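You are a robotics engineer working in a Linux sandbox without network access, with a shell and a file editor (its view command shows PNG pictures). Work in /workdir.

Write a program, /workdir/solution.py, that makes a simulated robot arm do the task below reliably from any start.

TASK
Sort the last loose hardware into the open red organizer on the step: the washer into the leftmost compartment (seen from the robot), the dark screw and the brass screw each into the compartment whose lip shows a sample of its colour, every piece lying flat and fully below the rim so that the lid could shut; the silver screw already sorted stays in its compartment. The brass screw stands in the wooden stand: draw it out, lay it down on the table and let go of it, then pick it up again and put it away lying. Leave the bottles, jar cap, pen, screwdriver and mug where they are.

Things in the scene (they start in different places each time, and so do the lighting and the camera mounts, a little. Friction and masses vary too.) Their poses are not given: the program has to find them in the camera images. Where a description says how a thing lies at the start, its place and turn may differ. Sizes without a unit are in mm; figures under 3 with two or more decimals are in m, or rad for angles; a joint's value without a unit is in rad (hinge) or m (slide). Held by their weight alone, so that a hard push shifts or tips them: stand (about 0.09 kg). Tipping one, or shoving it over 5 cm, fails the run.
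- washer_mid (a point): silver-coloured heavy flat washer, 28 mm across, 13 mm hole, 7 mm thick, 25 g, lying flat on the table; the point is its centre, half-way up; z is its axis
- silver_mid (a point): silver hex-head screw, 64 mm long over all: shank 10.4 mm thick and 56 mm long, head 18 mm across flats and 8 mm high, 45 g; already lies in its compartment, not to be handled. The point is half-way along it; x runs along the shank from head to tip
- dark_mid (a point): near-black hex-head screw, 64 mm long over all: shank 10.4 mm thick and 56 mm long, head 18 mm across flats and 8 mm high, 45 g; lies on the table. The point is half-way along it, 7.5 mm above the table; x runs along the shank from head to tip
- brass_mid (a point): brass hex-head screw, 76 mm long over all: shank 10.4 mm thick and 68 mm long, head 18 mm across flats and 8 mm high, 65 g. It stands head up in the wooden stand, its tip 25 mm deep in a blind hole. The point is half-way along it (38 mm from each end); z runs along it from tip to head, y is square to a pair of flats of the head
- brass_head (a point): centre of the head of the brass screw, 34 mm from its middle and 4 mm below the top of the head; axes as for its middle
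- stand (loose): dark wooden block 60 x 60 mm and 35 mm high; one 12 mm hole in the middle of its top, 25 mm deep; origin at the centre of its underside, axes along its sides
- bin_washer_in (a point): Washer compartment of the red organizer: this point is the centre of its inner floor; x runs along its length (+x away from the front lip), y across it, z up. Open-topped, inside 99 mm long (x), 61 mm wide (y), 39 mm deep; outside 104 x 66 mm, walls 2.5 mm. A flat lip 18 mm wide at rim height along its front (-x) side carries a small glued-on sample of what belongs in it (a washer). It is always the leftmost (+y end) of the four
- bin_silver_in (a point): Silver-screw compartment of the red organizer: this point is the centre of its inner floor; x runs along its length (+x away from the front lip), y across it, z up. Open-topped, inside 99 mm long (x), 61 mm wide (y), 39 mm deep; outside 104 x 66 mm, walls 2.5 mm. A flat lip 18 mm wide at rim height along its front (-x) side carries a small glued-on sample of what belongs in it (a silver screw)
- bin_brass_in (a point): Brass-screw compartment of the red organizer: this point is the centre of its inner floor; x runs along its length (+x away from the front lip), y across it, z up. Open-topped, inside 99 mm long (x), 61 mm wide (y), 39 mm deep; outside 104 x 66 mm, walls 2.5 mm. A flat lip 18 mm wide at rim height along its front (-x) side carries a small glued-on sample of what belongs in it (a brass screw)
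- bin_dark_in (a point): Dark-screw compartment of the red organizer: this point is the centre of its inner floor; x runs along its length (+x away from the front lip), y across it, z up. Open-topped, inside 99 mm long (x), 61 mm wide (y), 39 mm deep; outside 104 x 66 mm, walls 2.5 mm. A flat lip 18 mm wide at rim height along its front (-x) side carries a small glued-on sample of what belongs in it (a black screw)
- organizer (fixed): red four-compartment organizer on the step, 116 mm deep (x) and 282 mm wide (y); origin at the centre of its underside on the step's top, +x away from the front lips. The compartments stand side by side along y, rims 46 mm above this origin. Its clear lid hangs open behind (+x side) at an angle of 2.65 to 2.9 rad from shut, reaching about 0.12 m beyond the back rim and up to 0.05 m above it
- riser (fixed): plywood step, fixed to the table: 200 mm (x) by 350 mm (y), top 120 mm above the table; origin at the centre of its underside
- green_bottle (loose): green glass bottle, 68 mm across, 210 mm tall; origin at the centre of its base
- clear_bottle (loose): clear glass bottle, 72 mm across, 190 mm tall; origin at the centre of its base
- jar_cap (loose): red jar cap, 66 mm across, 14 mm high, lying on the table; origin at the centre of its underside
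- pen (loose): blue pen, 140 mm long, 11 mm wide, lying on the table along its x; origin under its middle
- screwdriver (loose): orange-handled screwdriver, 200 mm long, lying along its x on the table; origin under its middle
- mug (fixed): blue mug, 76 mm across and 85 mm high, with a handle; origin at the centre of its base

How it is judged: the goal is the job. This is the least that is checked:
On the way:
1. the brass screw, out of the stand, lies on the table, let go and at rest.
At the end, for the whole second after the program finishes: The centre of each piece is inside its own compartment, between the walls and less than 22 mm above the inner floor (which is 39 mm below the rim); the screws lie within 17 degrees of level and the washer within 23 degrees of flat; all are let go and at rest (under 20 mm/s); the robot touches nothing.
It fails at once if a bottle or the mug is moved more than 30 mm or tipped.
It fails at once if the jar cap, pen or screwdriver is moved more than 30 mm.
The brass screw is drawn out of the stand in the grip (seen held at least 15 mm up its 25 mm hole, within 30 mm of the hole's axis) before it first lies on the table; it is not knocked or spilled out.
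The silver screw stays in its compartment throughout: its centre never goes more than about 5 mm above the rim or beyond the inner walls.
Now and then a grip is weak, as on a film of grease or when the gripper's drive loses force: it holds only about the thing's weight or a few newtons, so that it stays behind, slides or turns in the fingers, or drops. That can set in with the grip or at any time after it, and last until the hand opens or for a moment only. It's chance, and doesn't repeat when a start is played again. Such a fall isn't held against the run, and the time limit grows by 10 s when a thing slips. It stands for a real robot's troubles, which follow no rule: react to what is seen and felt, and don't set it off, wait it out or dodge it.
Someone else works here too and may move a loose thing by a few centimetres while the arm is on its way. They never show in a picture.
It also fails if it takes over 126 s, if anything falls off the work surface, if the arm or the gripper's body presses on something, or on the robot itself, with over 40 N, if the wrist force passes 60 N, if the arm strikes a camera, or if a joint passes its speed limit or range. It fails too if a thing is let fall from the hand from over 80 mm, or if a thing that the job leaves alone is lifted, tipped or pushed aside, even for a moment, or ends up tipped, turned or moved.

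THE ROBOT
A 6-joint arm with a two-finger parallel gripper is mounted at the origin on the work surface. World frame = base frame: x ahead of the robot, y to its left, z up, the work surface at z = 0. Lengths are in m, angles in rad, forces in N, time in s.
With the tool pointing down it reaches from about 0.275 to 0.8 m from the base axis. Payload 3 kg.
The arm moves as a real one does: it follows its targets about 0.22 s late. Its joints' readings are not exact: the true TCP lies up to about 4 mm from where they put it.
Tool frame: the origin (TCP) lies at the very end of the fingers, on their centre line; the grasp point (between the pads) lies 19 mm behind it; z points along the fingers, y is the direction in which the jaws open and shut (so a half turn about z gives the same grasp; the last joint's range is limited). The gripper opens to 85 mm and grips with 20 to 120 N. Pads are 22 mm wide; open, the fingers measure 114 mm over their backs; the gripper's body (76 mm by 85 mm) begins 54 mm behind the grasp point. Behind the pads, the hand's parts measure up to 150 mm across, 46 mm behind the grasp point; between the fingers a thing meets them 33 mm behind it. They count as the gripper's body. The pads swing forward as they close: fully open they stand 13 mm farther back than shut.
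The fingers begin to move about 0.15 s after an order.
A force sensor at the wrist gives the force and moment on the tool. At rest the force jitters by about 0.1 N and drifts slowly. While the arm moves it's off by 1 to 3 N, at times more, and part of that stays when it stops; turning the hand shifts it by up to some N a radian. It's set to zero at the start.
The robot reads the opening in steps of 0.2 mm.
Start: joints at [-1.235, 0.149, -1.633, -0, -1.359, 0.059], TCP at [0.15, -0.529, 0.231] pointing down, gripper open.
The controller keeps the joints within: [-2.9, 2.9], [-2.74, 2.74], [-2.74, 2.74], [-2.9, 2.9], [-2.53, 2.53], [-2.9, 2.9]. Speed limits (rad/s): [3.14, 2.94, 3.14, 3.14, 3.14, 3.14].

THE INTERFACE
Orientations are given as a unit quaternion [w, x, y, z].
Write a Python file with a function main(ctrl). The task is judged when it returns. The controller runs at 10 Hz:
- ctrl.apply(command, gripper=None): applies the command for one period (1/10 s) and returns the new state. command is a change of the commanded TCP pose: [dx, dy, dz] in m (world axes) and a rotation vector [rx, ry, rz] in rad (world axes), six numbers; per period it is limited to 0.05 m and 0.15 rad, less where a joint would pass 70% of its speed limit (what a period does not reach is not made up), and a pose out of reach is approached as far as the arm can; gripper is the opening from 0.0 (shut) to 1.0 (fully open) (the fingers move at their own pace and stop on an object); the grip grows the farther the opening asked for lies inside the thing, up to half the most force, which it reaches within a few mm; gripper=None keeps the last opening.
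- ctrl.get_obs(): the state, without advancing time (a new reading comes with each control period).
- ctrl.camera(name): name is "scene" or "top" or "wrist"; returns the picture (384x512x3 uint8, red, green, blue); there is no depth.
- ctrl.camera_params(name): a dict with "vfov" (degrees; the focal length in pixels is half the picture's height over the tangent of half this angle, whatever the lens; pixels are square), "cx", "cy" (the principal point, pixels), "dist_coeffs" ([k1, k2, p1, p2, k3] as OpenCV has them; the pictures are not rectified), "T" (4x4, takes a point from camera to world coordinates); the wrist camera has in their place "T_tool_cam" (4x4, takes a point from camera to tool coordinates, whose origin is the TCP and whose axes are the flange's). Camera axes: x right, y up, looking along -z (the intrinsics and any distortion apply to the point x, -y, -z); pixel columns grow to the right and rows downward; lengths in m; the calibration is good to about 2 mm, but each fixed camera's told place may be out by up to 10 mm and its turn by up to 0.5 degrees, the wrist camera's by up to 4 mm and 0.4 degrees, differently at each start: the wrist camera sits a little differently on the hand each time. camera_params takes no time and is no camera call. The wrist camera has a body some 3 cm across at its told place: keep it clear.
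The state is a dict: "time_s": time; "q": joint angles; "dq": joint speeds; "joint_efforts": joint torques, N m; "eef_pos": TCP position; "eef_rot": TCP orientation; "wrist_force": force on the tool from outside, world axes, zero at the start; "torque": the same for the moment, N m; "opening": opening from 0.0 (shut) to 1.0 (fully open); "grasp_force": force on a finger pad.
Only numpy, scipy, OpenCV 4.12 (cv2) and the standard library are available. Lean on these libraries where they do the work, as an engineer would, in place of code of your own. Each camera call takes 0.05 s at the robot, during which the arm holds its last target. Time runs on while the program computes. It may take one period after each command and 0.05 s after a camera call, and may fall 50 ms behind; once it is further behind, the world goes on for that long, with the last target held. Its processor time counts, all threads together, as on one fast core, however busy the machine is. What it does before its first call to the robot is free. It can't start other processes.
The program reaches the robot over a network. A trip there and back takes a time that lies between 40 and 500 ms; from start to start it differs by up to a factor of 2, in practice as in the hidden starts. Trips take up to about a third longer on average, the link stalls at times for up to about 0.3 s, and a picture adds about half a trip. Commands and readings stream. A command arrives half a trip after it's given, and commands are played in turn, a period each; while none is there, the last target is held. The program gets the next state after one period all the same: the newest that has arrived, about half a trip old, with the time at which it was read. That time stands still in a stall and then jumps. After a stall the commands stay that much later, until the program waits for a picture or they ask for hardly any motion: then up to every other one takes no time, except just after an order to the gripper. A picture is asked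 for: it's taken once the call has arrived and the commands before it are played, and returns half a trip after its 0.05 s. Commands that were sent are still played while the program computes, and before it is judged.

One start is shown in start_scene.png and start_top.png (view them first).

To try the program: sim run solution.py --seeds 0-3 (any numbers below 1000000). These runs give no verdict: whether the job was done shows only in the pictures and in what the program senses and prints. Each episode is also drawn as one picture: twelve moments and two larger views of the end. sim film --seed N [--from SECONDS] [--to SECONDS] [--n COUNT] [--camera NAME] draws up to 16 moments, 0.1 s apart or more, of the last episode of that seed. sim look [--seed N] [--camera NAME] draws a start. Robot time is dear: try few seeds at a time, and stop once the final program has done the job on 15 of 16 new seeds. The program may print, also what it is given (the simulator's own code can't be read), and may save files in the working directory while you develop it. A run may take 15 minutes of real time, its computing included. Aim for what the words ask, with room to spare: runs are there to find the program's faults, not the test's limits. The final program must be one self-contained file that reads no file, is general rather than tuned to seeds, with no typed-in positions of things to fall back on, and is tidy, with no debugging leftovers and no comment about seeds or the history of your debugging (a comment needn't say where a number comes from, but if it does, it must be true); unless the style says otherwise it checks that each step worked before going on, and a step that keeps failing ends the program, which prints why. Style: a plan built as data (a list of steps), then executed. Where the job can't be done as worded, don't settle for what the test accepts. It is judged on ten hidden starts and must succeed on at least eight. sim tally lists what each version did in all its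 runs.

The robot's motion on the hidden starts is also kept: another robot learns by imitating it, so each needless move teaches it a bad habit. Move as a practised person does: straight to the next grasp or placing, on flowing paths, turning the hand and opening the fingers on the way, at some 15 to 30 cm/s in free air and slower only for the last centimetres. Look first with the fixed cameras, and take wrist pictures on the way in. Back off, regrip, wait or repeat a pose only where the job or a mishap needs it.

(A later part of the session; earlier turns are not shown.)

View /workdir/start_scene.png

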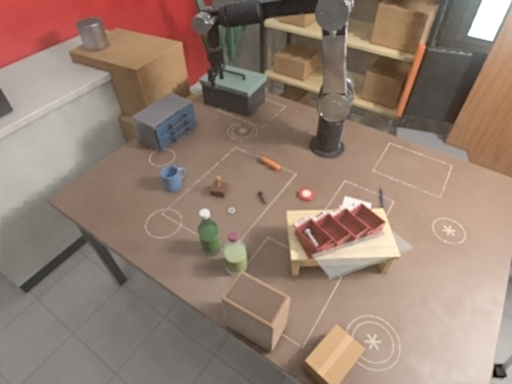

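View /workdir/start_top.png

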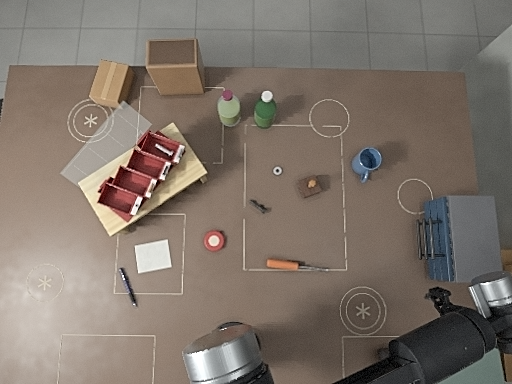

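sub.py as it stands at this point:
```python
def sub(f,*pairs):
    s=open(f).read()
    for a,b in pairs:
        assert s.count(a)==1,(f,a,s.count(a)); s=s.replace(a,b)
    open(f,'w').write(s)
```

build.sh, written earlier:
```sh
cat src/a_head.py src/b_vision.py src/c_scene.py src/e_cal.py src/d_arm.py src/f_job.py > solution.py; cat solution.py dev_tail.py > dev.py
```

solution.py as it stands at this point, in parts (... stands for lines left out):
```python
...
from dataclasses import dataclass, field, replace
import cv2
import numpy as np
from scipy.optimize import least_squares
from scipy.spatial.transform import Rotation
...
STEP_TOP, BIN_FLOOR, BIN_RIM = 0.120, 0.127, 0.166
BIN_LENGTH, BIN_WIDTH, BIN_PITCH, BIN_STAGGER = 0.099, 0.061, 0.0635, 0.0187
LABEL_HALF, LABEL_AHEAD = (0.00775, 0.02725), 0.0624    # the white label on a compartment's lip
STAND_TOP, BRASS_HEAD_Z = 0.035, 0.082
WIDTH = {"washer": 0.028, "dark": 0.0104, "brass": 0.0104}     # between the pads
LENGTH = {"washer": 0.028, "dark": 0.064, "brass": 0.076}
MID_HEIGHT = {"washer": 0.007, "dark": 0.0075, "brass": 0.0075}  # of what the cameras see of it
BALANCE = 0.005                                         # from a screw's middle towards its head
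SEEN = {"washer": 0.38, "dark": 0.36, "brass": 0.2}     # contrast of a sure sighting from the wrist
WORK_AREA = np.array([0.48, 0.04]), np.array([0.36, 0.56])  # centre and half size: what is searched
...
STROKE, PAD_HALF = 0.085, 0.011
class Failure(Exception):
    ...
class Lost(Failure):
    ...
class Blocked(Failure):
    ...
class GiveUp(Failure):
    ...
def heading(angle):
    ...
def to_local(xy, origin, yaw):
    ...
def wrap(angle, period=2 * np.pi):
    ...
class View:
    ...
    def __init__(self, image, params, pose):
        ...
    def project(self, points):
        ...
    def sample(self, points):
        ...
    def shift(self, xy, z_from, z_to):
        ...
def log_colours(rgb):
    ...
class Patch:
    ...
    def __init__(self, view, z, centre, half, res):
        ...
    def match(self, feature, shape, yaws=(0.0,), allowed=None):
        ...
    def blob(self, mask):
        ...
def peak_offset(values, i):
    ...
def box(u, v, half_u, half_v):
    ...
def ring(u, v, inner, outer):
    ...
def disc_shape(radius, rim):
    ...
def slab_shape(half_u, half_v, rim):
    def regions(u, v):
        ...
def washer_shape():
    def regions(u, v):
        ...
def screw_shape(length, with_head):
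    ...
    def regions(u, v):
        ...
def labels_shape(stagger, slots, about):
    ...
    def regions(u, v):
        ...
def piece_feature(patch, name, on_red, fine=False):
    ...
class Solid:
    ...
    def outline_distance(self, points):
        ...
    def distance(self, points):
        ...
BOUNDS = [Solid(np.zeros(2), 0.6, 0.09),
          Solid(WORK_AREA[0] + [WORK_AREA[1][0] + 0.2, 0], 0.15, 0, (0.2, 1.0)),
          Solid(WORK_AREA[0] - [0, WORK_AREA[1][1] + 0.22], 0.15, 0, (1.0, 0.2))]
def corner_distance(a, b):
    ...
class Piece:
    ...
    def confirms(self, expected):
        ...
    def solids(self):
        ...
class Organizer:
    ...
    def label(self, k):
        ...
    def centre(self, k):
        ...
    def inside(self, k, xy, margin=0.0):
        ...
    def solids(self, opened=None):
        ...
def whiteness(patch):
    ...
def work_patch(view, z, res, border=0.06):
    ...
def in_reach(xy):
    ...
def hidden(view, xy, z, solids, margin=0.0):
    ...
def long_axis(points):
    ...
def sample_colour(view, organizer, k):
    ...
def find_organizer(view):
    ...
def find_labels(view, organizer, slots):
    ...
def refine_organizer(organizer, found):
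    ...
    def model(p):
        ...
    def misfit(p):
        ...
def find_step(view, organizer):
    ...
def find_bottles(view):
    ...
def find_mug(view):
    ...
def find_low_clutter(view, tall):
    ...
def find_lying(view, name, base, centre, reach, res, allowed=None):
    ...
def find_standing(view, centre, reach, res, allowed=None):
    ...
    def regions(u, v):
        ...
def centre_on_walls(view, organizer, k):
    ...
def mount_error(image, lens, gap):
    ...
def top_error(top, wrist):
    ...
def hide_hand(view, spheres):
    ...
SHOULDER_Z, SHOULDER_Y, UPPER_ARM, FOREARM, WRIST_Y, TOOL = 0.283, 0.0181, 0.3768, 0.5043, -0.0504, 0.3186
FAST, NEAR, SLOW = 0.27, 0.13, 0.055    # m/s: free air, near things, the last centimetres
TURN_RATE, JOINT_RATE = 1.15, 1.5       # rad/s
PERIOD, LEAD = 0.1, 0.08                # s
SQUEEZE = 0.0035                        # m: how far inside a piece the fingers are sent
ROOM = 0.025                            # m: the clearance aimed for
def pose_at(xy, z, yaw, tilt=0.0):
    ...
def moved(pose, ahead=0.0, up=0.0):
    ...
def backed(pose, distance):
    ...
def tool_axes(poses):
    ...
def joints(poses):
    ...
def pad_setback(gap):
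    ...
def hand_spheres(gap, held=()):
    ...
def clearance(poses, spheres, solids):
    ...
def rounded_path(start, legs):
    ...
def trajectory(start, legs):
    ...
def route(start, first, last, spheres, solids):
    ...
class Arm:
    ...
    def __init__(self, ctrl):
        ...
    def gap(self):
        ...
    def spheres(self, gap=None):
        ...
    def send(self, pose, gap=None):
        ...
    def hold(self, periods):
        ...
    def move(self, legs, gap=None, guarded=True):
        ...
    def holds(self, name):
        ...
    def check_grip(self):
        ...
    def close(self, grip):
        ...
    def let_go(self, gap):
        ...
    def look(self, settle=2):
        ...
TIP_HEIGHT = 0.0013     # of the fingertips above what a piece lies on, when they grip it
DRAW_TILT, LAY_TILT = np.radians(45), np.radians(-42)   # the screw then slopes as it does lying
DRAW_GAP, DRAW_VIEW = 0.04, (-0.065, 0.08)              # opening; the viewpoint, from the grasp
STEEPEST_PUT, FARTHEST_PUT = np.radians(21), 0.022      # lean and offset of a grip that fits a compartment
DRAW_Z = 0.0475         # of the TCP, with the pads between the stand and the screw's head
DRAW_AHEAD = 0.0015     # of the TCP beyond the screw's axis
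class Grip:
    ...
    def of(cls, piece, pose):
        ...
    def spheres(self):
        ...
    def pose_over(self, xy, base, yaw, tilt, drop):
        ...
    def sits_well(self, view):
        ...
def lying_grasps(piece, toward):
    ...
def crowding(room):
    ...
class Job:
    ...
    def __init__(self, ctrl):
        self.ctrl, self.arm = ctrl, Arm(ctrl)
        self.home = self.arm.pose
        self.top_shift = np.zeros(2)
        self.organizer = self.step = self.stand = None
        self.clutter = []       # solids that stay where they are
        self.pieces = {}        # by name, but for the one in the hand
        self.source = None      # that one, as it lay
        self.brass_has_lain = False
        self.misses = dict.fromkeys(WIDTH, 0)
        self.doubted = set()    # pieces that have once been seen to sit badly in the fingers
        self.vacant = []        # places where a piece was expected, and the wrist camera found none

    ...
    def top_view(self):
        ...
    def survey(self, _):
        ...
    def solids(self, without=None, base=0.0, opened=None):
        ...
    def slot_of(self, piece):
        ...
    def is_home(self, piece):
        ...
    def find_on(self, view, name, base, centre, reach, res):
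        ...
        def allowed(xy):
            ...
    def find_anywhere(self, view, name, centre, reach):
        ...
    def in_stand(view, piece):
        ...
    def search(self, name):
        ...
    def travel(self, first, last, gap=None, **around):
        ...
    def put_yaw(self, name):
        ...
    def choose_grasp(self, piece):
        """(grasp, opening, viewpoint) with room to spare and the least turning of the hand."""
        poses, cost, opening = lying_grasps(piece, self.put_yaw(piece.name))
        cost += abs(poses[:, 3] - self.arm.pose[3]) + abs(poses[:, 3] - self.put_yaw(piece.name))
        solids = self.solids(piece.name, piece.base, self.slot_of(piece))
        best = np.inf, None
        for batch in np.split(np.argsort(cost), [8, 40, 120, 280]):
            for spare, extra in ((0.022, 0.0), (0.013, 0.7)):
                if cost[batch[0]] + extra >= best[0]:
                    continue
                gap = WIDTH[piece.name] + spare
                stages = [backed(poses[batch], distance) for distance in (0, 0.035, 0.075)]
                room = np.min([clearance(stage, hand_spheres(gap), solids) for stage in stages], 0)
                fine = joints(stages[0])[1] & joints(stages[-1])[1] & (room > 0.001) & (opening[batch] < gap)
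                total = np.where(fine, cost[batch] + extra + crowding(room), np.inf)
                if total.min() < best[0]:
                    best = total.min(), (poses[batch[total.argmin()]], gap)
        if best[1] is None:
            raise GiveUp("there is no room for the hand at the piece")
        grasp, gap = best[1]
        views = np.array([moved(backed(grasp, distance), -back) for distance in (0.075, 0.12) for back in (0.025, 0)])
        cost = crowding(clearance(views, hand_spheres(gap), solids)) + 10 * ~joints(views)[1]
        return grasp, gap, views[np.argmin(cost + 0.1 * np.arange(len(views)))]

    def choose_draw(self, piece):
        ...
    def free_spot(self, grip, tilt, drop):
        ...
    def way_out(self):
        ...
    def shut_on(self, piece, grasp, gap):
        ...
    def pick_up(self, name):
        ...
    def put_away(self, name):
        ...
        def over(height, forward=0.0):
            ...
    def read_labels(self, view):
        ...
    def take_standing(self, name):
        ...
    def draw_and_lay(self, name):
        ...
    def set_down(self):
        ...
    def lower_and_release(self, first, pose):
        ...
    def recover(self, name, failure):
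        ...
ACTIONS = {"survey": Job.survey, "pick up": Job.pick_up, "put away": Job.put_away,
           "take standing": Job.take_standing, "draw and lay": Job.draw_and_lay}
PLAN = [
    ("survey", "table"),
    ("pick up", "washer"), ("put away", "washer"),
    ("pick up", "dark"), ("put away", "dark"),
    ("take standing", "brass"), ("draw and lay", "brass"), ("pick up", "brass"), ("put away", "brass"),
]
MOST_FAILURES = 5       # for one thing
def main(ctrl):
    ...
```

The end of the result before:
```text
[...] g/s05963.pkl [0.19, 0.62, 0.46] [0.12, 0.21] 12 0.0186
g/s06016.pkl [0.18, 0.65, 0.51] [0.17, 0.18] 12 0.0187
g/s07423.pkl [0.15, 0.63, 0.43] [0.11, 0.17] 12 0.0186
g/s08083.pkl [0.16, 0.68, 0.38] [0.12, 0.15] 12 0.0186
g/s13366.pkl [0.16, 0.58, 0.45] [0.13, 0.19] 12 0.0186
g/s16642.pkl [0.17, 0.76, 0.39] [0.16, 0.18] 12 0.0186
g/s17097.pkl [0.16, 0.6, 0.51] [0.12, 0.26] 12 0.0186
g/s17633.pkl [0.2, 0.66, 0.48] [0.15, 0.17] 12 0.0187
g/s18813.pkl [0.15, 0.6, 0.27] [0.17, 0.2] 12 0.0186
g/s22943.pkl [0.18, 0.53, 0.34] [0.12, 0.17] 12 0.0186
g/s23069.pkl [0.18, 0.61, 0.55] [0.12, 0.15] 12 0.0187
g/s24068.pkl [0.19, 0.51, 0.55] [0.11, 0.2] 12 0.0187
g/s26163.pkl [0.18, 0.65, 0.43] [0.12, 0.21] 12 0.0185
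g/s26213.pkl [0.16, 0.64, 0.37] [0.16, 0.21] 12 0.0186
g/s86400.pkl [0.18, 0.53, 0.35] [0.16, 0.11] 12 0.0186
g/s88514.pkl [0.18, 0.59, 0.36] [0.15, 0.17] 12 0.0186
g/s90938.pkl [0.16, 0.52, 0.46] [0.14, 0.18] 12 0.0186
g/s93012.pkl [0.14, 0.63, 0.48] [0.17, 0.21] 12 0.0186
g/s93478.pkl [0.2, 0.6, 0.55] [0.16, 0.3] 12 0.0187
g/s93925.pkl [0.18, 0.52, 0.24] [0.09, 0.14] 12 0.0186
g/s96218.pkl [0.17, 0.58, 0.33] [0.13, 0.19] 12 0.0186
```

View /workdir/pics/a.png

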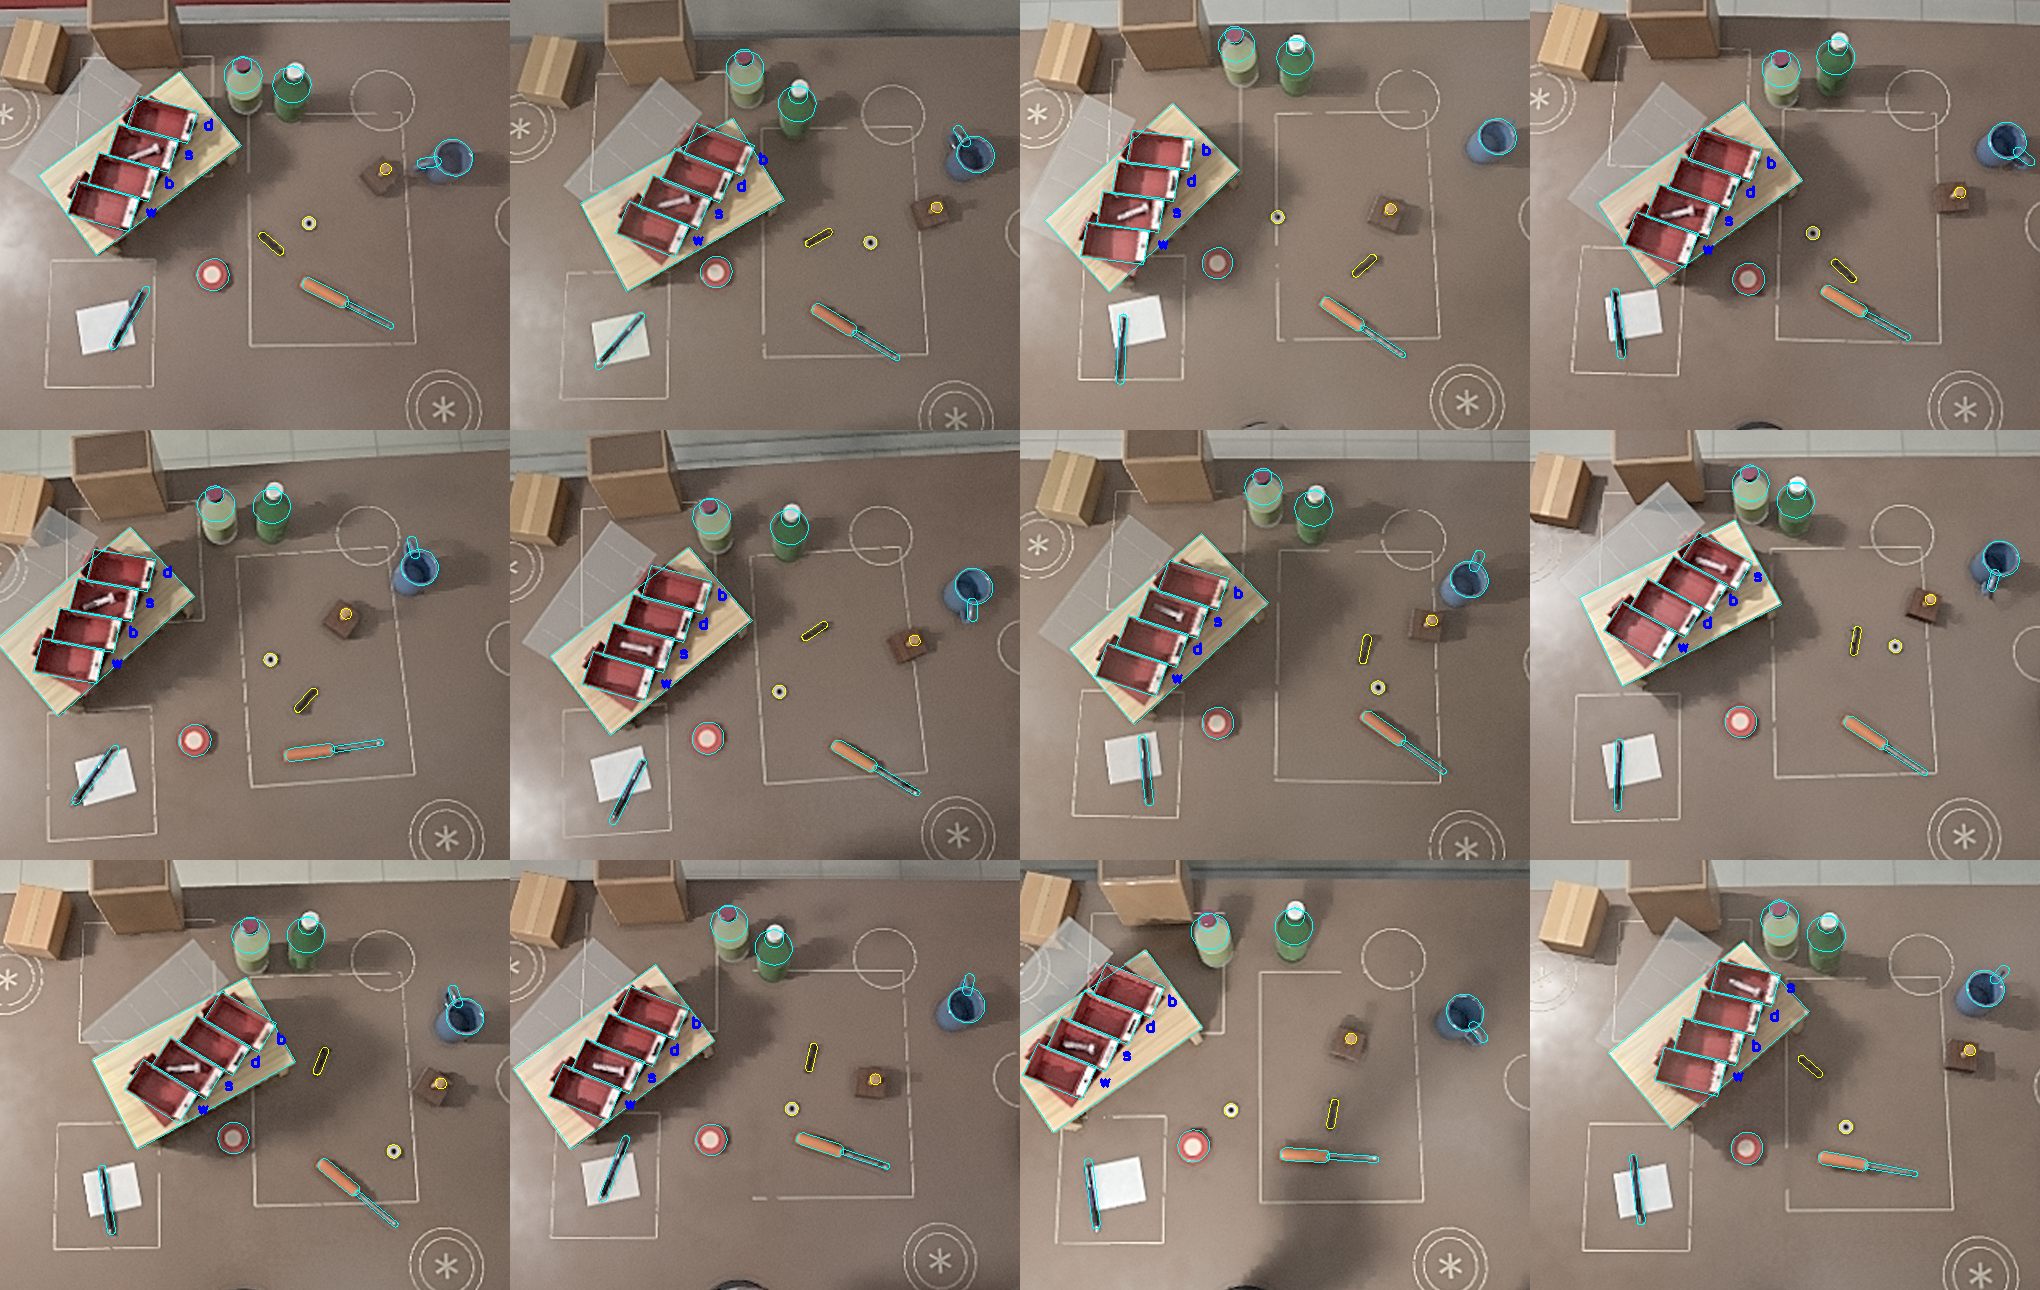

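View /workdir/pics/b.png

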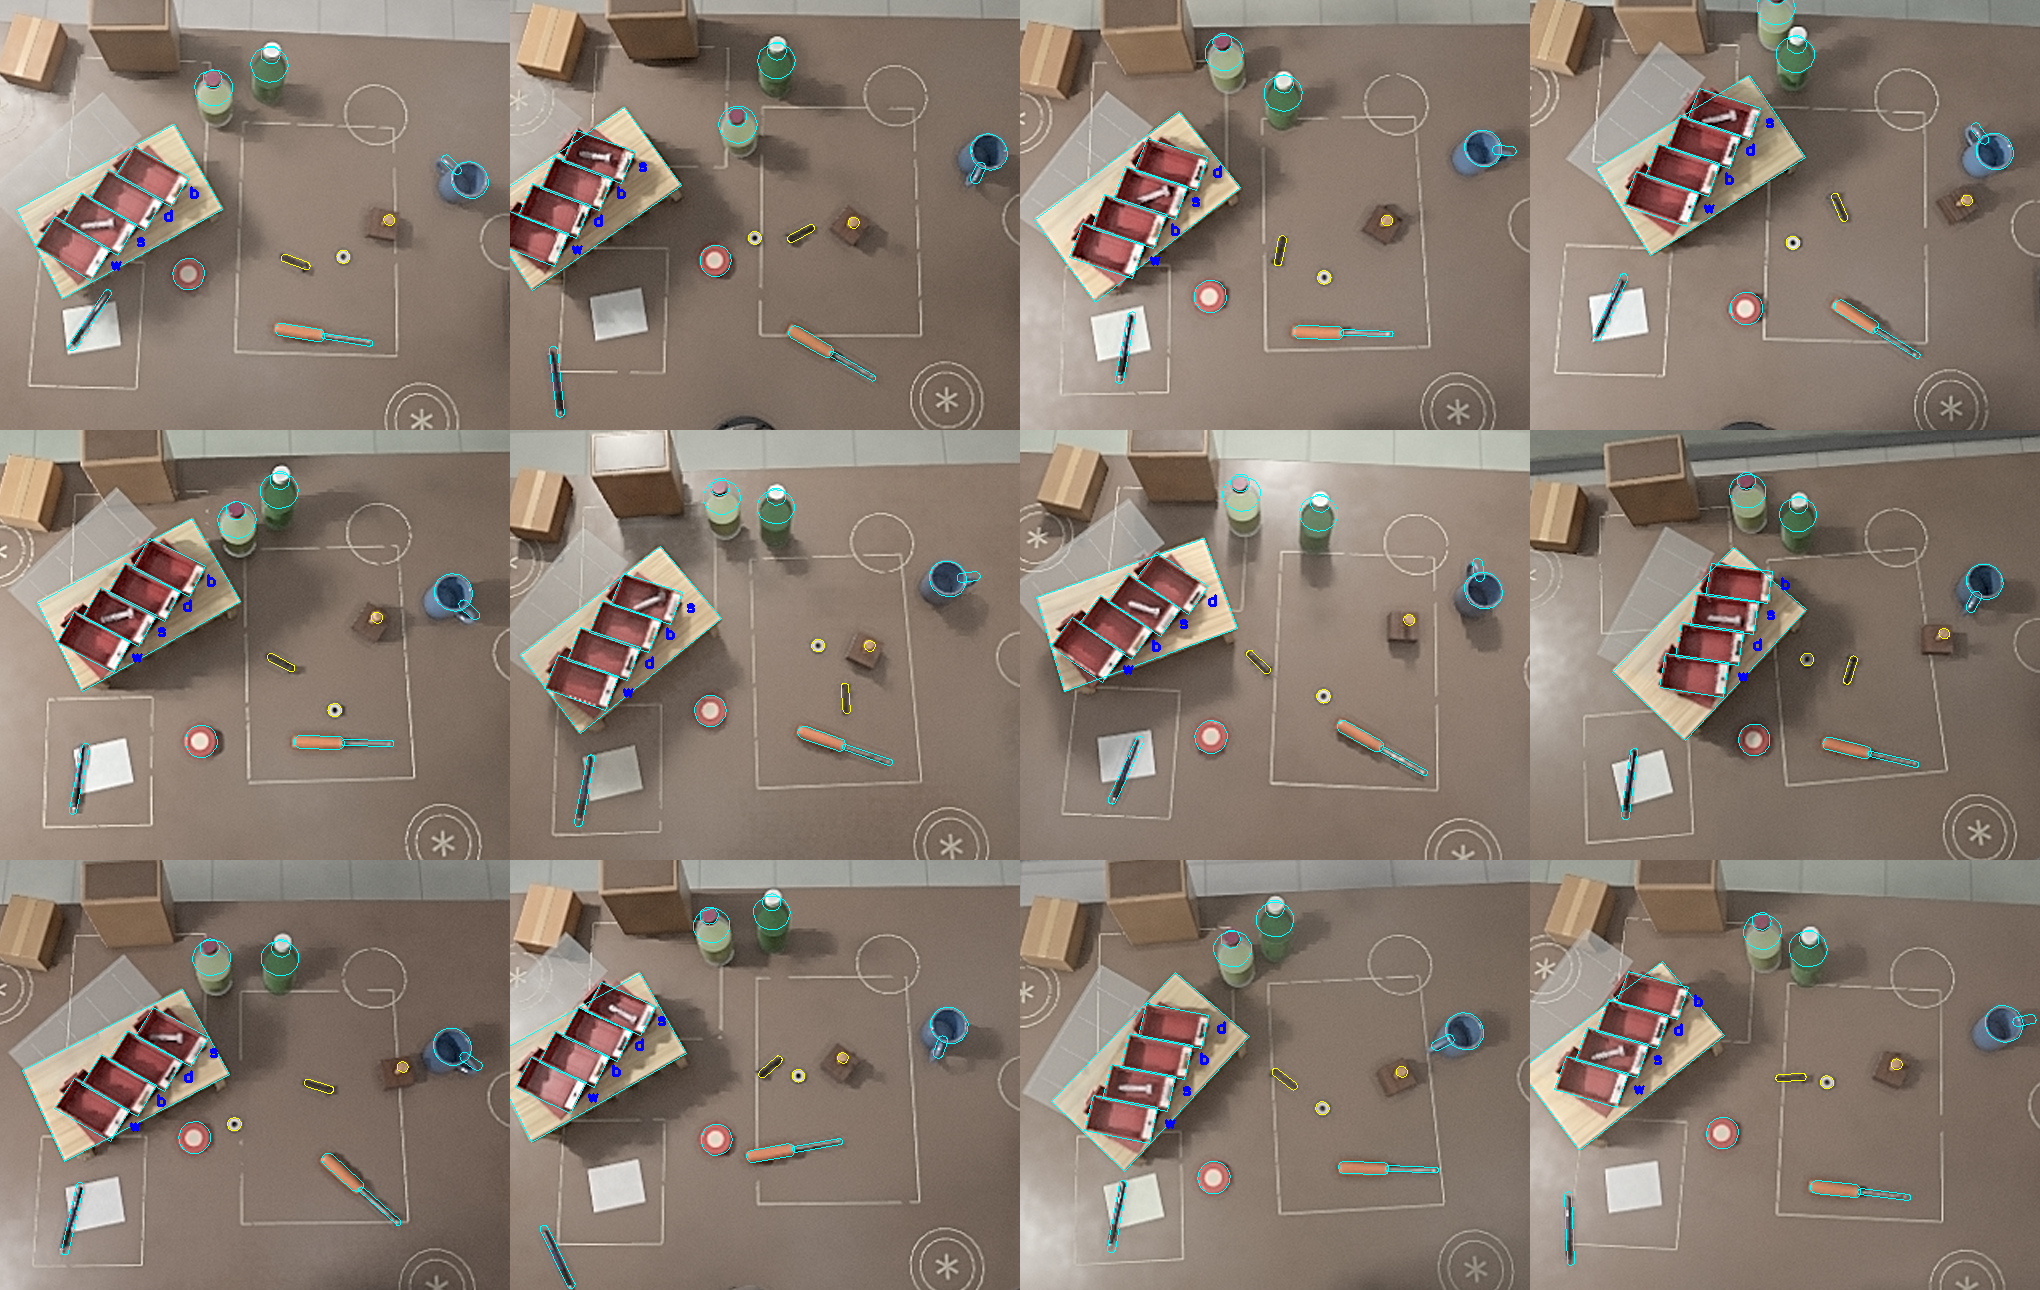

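```bash
cd /workdir && python3 - <<'E'
from sub import sub
sub('src/f_job.py',
('''            raise GiveUp("there is no room for the hand at the piece")
''','''            self.vacant.append(piece.xy)
            raise Lost("there is no room for the hand where the piece seems to be")
'''),
("# places where a piece was expected, and the wrist camera found none","# places where a sighting from the top camera has come to nothing"))
E
sh build.sh; python3 t_plan.py d/seed{0..3}.pkl 2>&1 | tail -5; md5sum solution.py; sim run solution.py --seeds 100-103
```

```text
    24.4 put away dark [0.554 0.192 0.214] [67.  0.] [(35, 0)] cpu 0.08
    29.5 take standing brass [ 0.586 -0.248  0.048] [67. 45.] [(45, 0), (48, 0)] cpu 0.10
    32.8 draw and lay brass [ 0.526 -0.158  0.009] [ 67. -42.] [(-24, 0)] cpu 0.07
    36.5 pick up brass [ 0.528 -0.153  0.001] [67.  0.] [(7, 0), (32, 0)] cpu 0.09
    42.9 put away brass [0.609 0.16  0.214] [67.  0.] [(29, 0)] cpu 0.07
870825f101c62850d1cf72054b57d515  solution.py
seed 100: ran (45.19 s, 0.72 s of it while the program computed)
  peaks (forces smoothed over 0.04 s; joint_speed as a share of its limit): {'wrist_N': 15.36, 'joint_speed': 0.41}
  printed:
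    All three pieces lie in their compartments.
seed 101: ran (46.64 s, 0.56 s of it while the program computed)
  peaks (forces smoothed over 0.04 s; joint_speed as a share of its limit): {'wrist_N': 14.03, 'joint_speed': 0.38}
  printed:
    All three pieces lie in their compartments.
seed 102: ran (45.66 s, 0.46 s of it while the program computed)
  peaks (forces smoothed over 0.04 s; joint_speed as a share of its limit): {'wrist_N': 16.2, 'joint_speed': 0.4}; upsets: ['washer was moved 26 mm at 2.8 s']
  printed:
    All three pieces lie in their compartments.
seed 103: ran (47.98 s, 0.6 s of it while the program computed)
  peaks (forces smoothed over 0.04 s; joint_speed as a share of its limit): {'wrist_N': 15.93, 'joint_speed': 0.44}; upsets: ['washer was moved 18 mm at 2.8 s']
  printed:
    25.4 s, put away dark: the piece is not lying in its compartment
    All three pieces lie in their compartments.
seed 100 drawn, picture: /workdir/pics/film_75_100.png
seed 101 drawn, picture: /workdir/pics/film_75_101.png
seed 102 drawn, picture: /workdir/pics/film_75_102.png
seed 103 drawn, picture: /workdir/pics/film_75_103.png
4 run
```

View /workdir/pics/film_75_103.png

View /workdir/pics/film_75_100.png

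```bash
cd /workdir && sim film --seed 103 --from 21 --to 26 --n 12 --camera wrist
```

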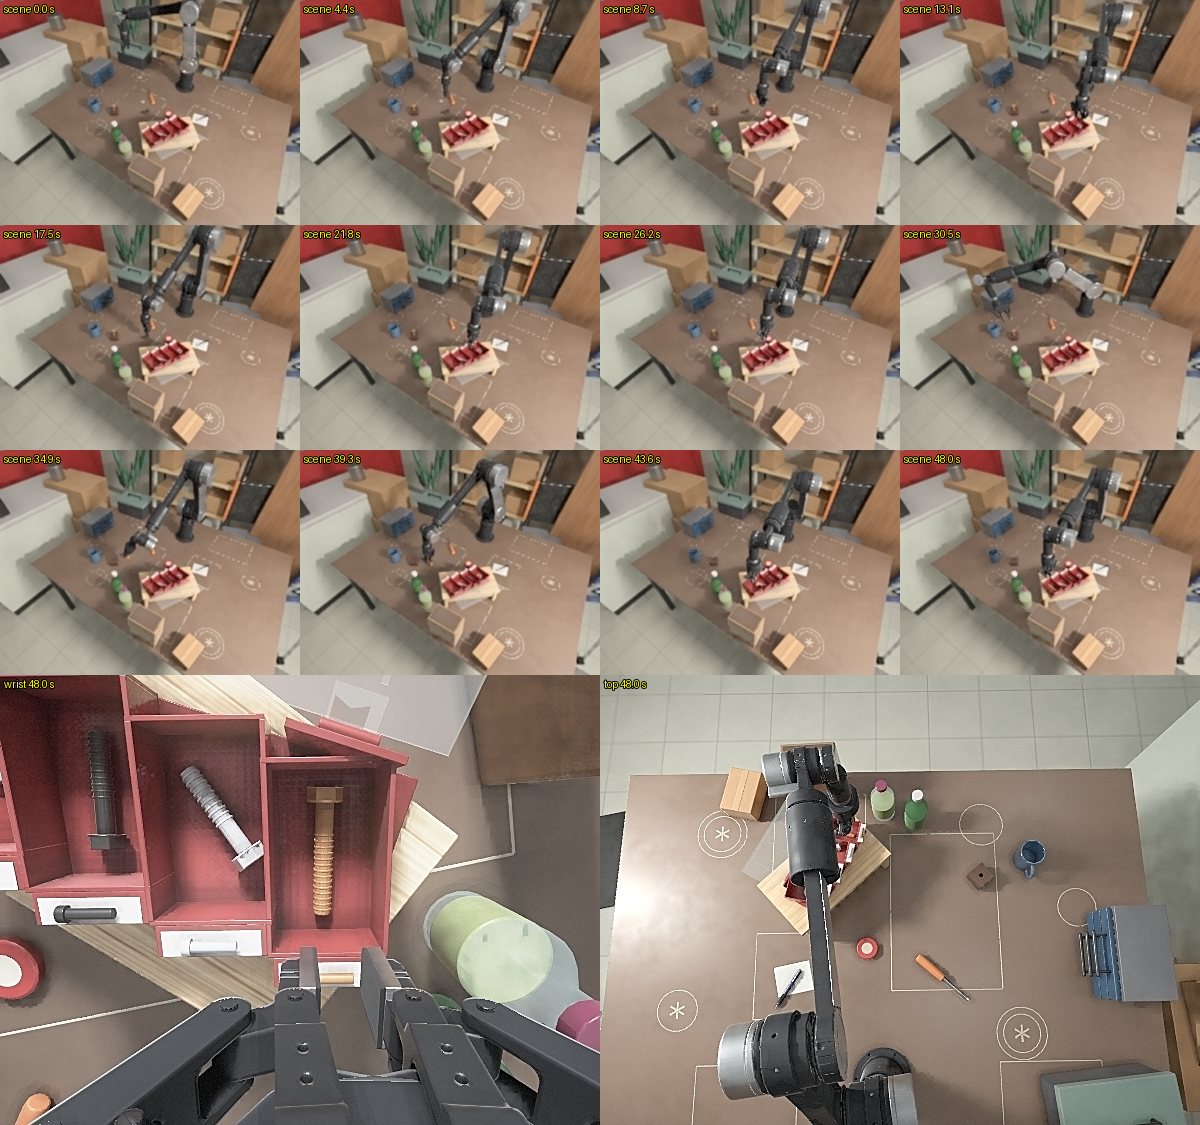

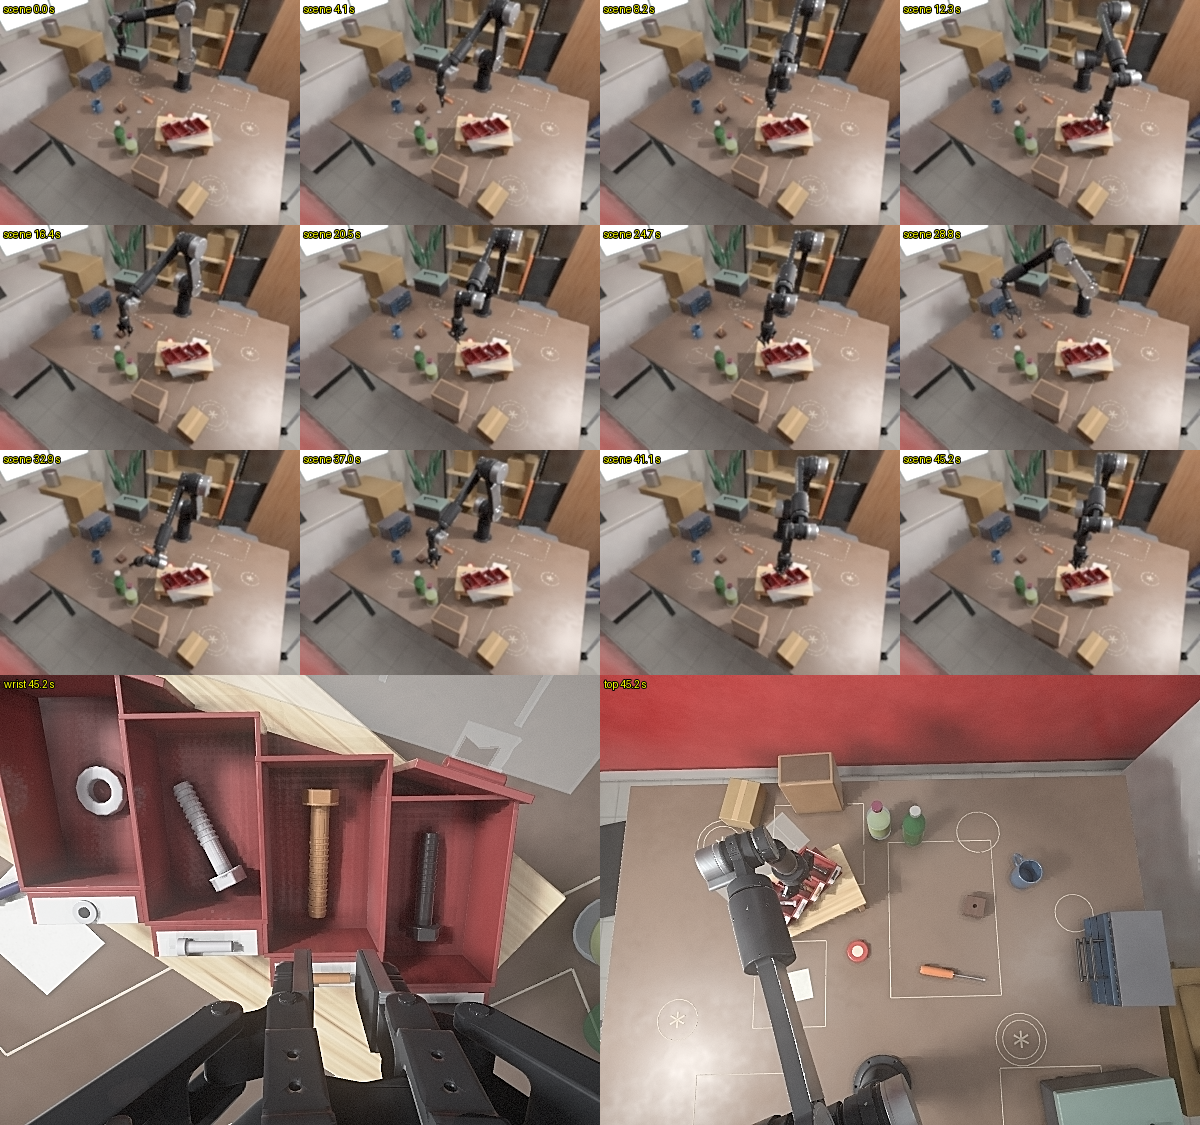

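```text
picture: /workdir/pics/part_3_103.png
```

View /workdir/pics/part_3_103.png

View /workdir/pics/film_75_101.png

View /workdir/pics/film_75_102.png

```bash
cd /workdir && cat dev_tail.py t_o.py; ls d
```

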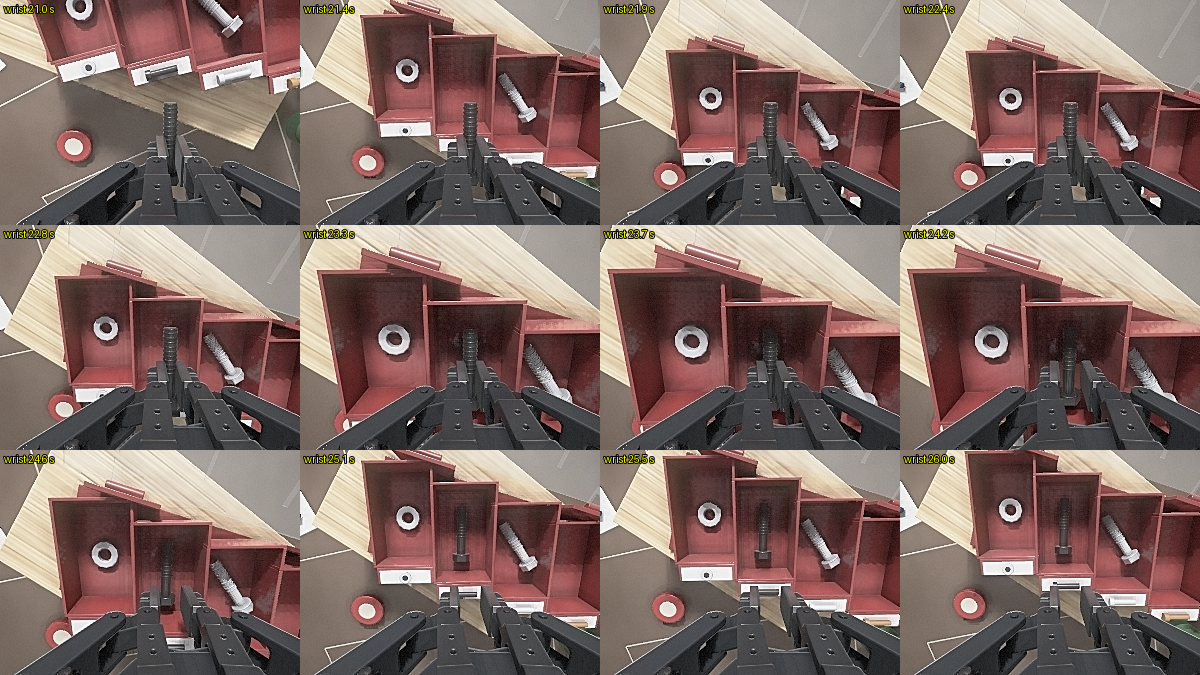

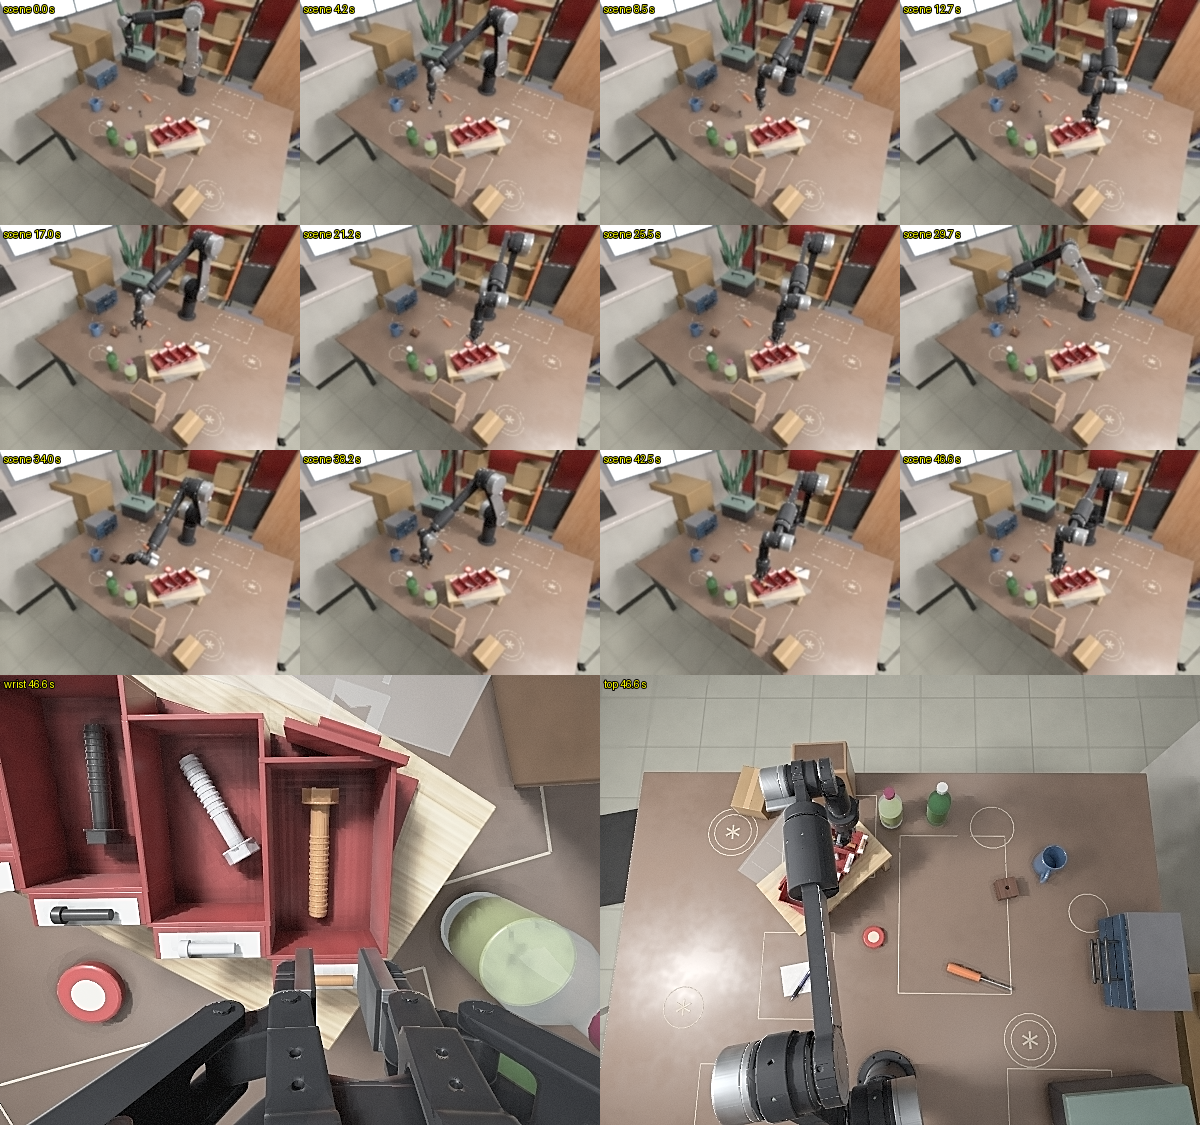

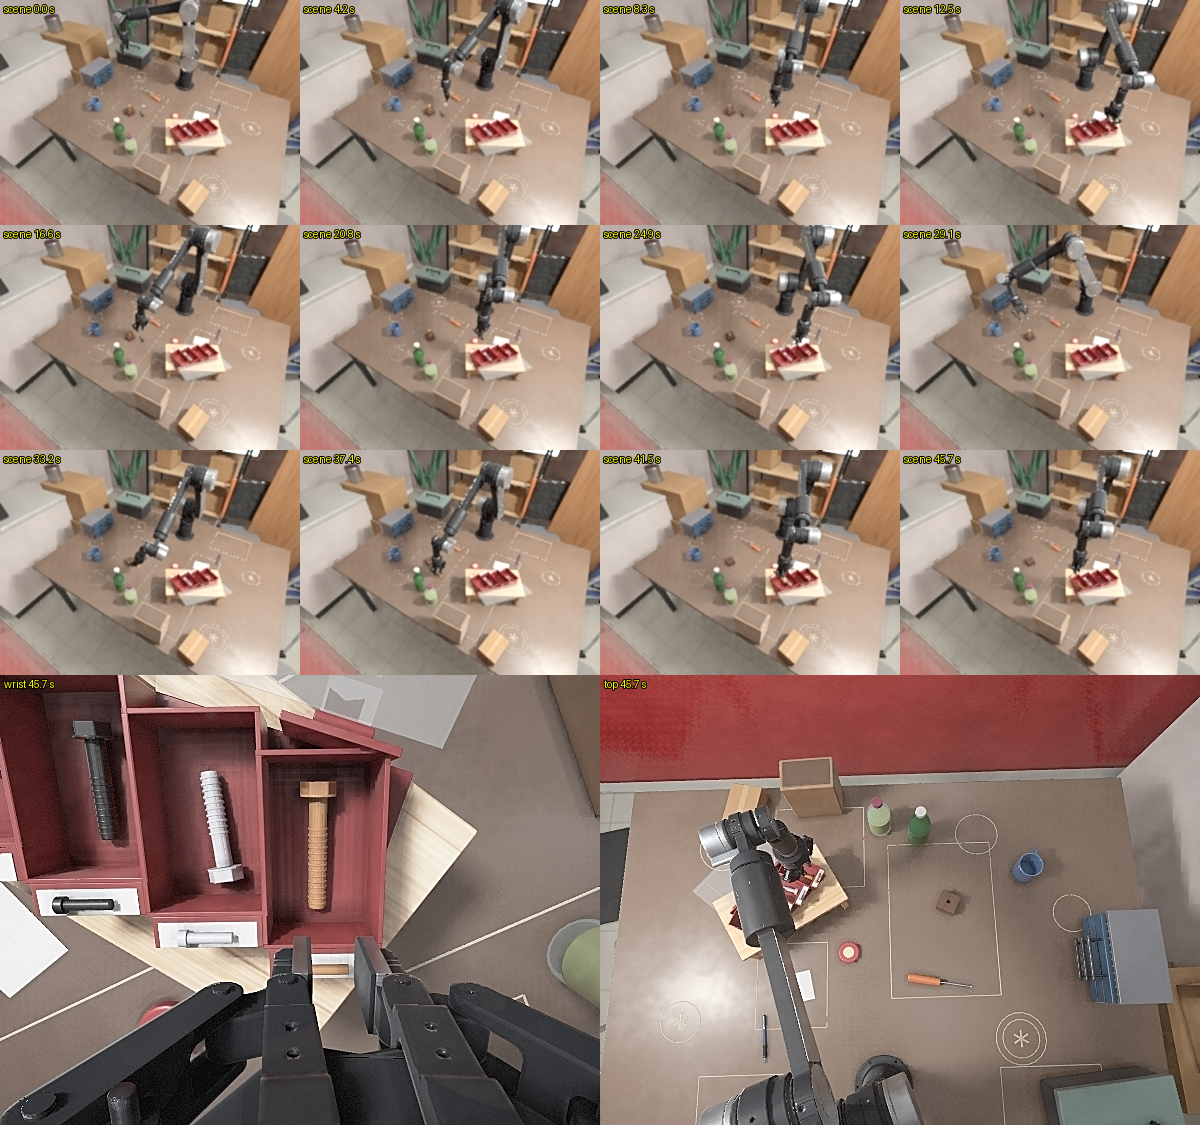

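```text


# ---- dev logging
import pickle, time as _t
_main = main
class _Rec:
    def __init__(s,c): s.c=c; s.log=[]; s.pics=[]
    def apply(s,cmd,g=None):
        o=s.c.apply(cmd,g); s.log.append((np.array(cmd),g,o)); return o
    def get_obs(s): return s.c.get_obs()
    def camera_params(s,n): return s.c.camera_params(n)
    def camera(s,n):
        im=s.c.camera(n); s.pics.append((n,im,s.c.get_obs(),len(s.log))); return im
def _wrap(f,fmt):
    def g(*a,**k):
        r=f(*a,**k); print('   .',fmt(a,r)); return r
    return g
np.set_printoptions(precision=3,suppress=True,linewidth=200)
_pf=lambda a,r:(r.name,r.xy,round(np.degrees(r.yaw)),r.base,round(r.score,2))
find_lying=_wrap(find_lying,_pf); find_standing=_wrap(find_standing,_pf)
find_labels=_wrap(find_labels,lambda a,r:({k:((v-a[1].label(k))*1e3).round(1) for k,v in r.items()},a[1].slots))
sample_colour=_wrap(sample_colour,lambda a,r:(a[2],np.array(r))) 
for _k in list(ACTIONS):
    def _mk(k,f):
        def g(job,name):
            f(job,name); s=job.arm.state; print('%.1f %s %s'%(s['time_s'],k,name),job.arm.pose,'gap %.1f F %.0f'%(job.arm.gap*1e3,s['grasp_force']))
        return g
    ACTIONS[_k]=_mk(_k,ACTIONS[_k])
def main(ctrl):
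    r=_Rec(ctrl)
    try: _main(r)
    finally:
        P={c:ctrl.camera_params(c) for c in('top','wrist')}; n='%05d'%(int(P['top']['T'][0,3]*1e6)%100000)
        pickle.dump(dict(P=P,log=r.log,pics=r.pics),open('d/run_%s.pkl'%n,'wb')); print('log',n)
import pickle,glob
from solution import *
np.set_printoptions(precision=1,suppress=True,linewidth=200)
def views(d):
    P=d['P'];E=[];out=[]
    for c,im,s,_ in d['pics']:
        if c!='wrist':continue
        g=s['opening']*STROKE
        if g>.031 and len(E)<4:
            e=mount_error(im,P['wrist'],g)
            if e is not None:E.append(e)
        M=P['wrist']['T_tool_cam'].copy();M[:3,3]+=np.median(E,0) if E else 0
        F=np.eye(4);F[:3,:3]=Rotation.from_quat(s['eef_rot'],scalar_first=True).as_matrix();F[:3,3]=s['eef_pos']
        w=View(im,P['wrist'],F@M);w.hand=F;hide_hand(w,hand_spheres(g));out.append((w,s))
    return out,np.array(E)
if __name__=='__main__':
  for n in '08192 00675 81529 92596 05296'.split():
    d=pickle.load(open(f'd/run_{n}.pkl','rb'));V,E=views(d);v=View(d['pics'][0][1],d['P']['top'],d['P']['top']['T']);v.pose[:2,3]-=top_error(v,V[0][0]);o=find_organizer(v)
    print(n,(E*1e3).round(1).tolist())
    for i,k in((2,0),(5,o.slots['dark']),(9,o.slots['brass'])):
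        q=refine_organizer(V[i][0],o,[j for j in range(4) if abs(j-k)<2]);print('  ',k,np.array(to_local(q.centre(2),o.centre(2),o.yaw))*1e3,np.degrees(q.yaw-o.yaw).round(1))
ex1.pkl
ex2_13239.pkl
ex2_23167.pkl
ex2_87615.pkl
ex2_97769.pkl
run_00675.pkl
run_05296.pkl
run_08192.pkl
run_13239.pkl
run_23167.pkl
run_81529.pkl
run_85739.pkl
run_87615.pkl
run_92596.pkl
run_97769.pkl
seed0.pkl
seed1.pkl
seed10.pkl
seed11.pkl
seed12.pkl
seed13.pkl
seed14.pkl
seed15.pkl
seed2.pkl
seed3.pkl
seed4.pkl
seed5.pkl
seed6.pkl
seed7.pkl
seed8.pkl
seed9.pkl
```

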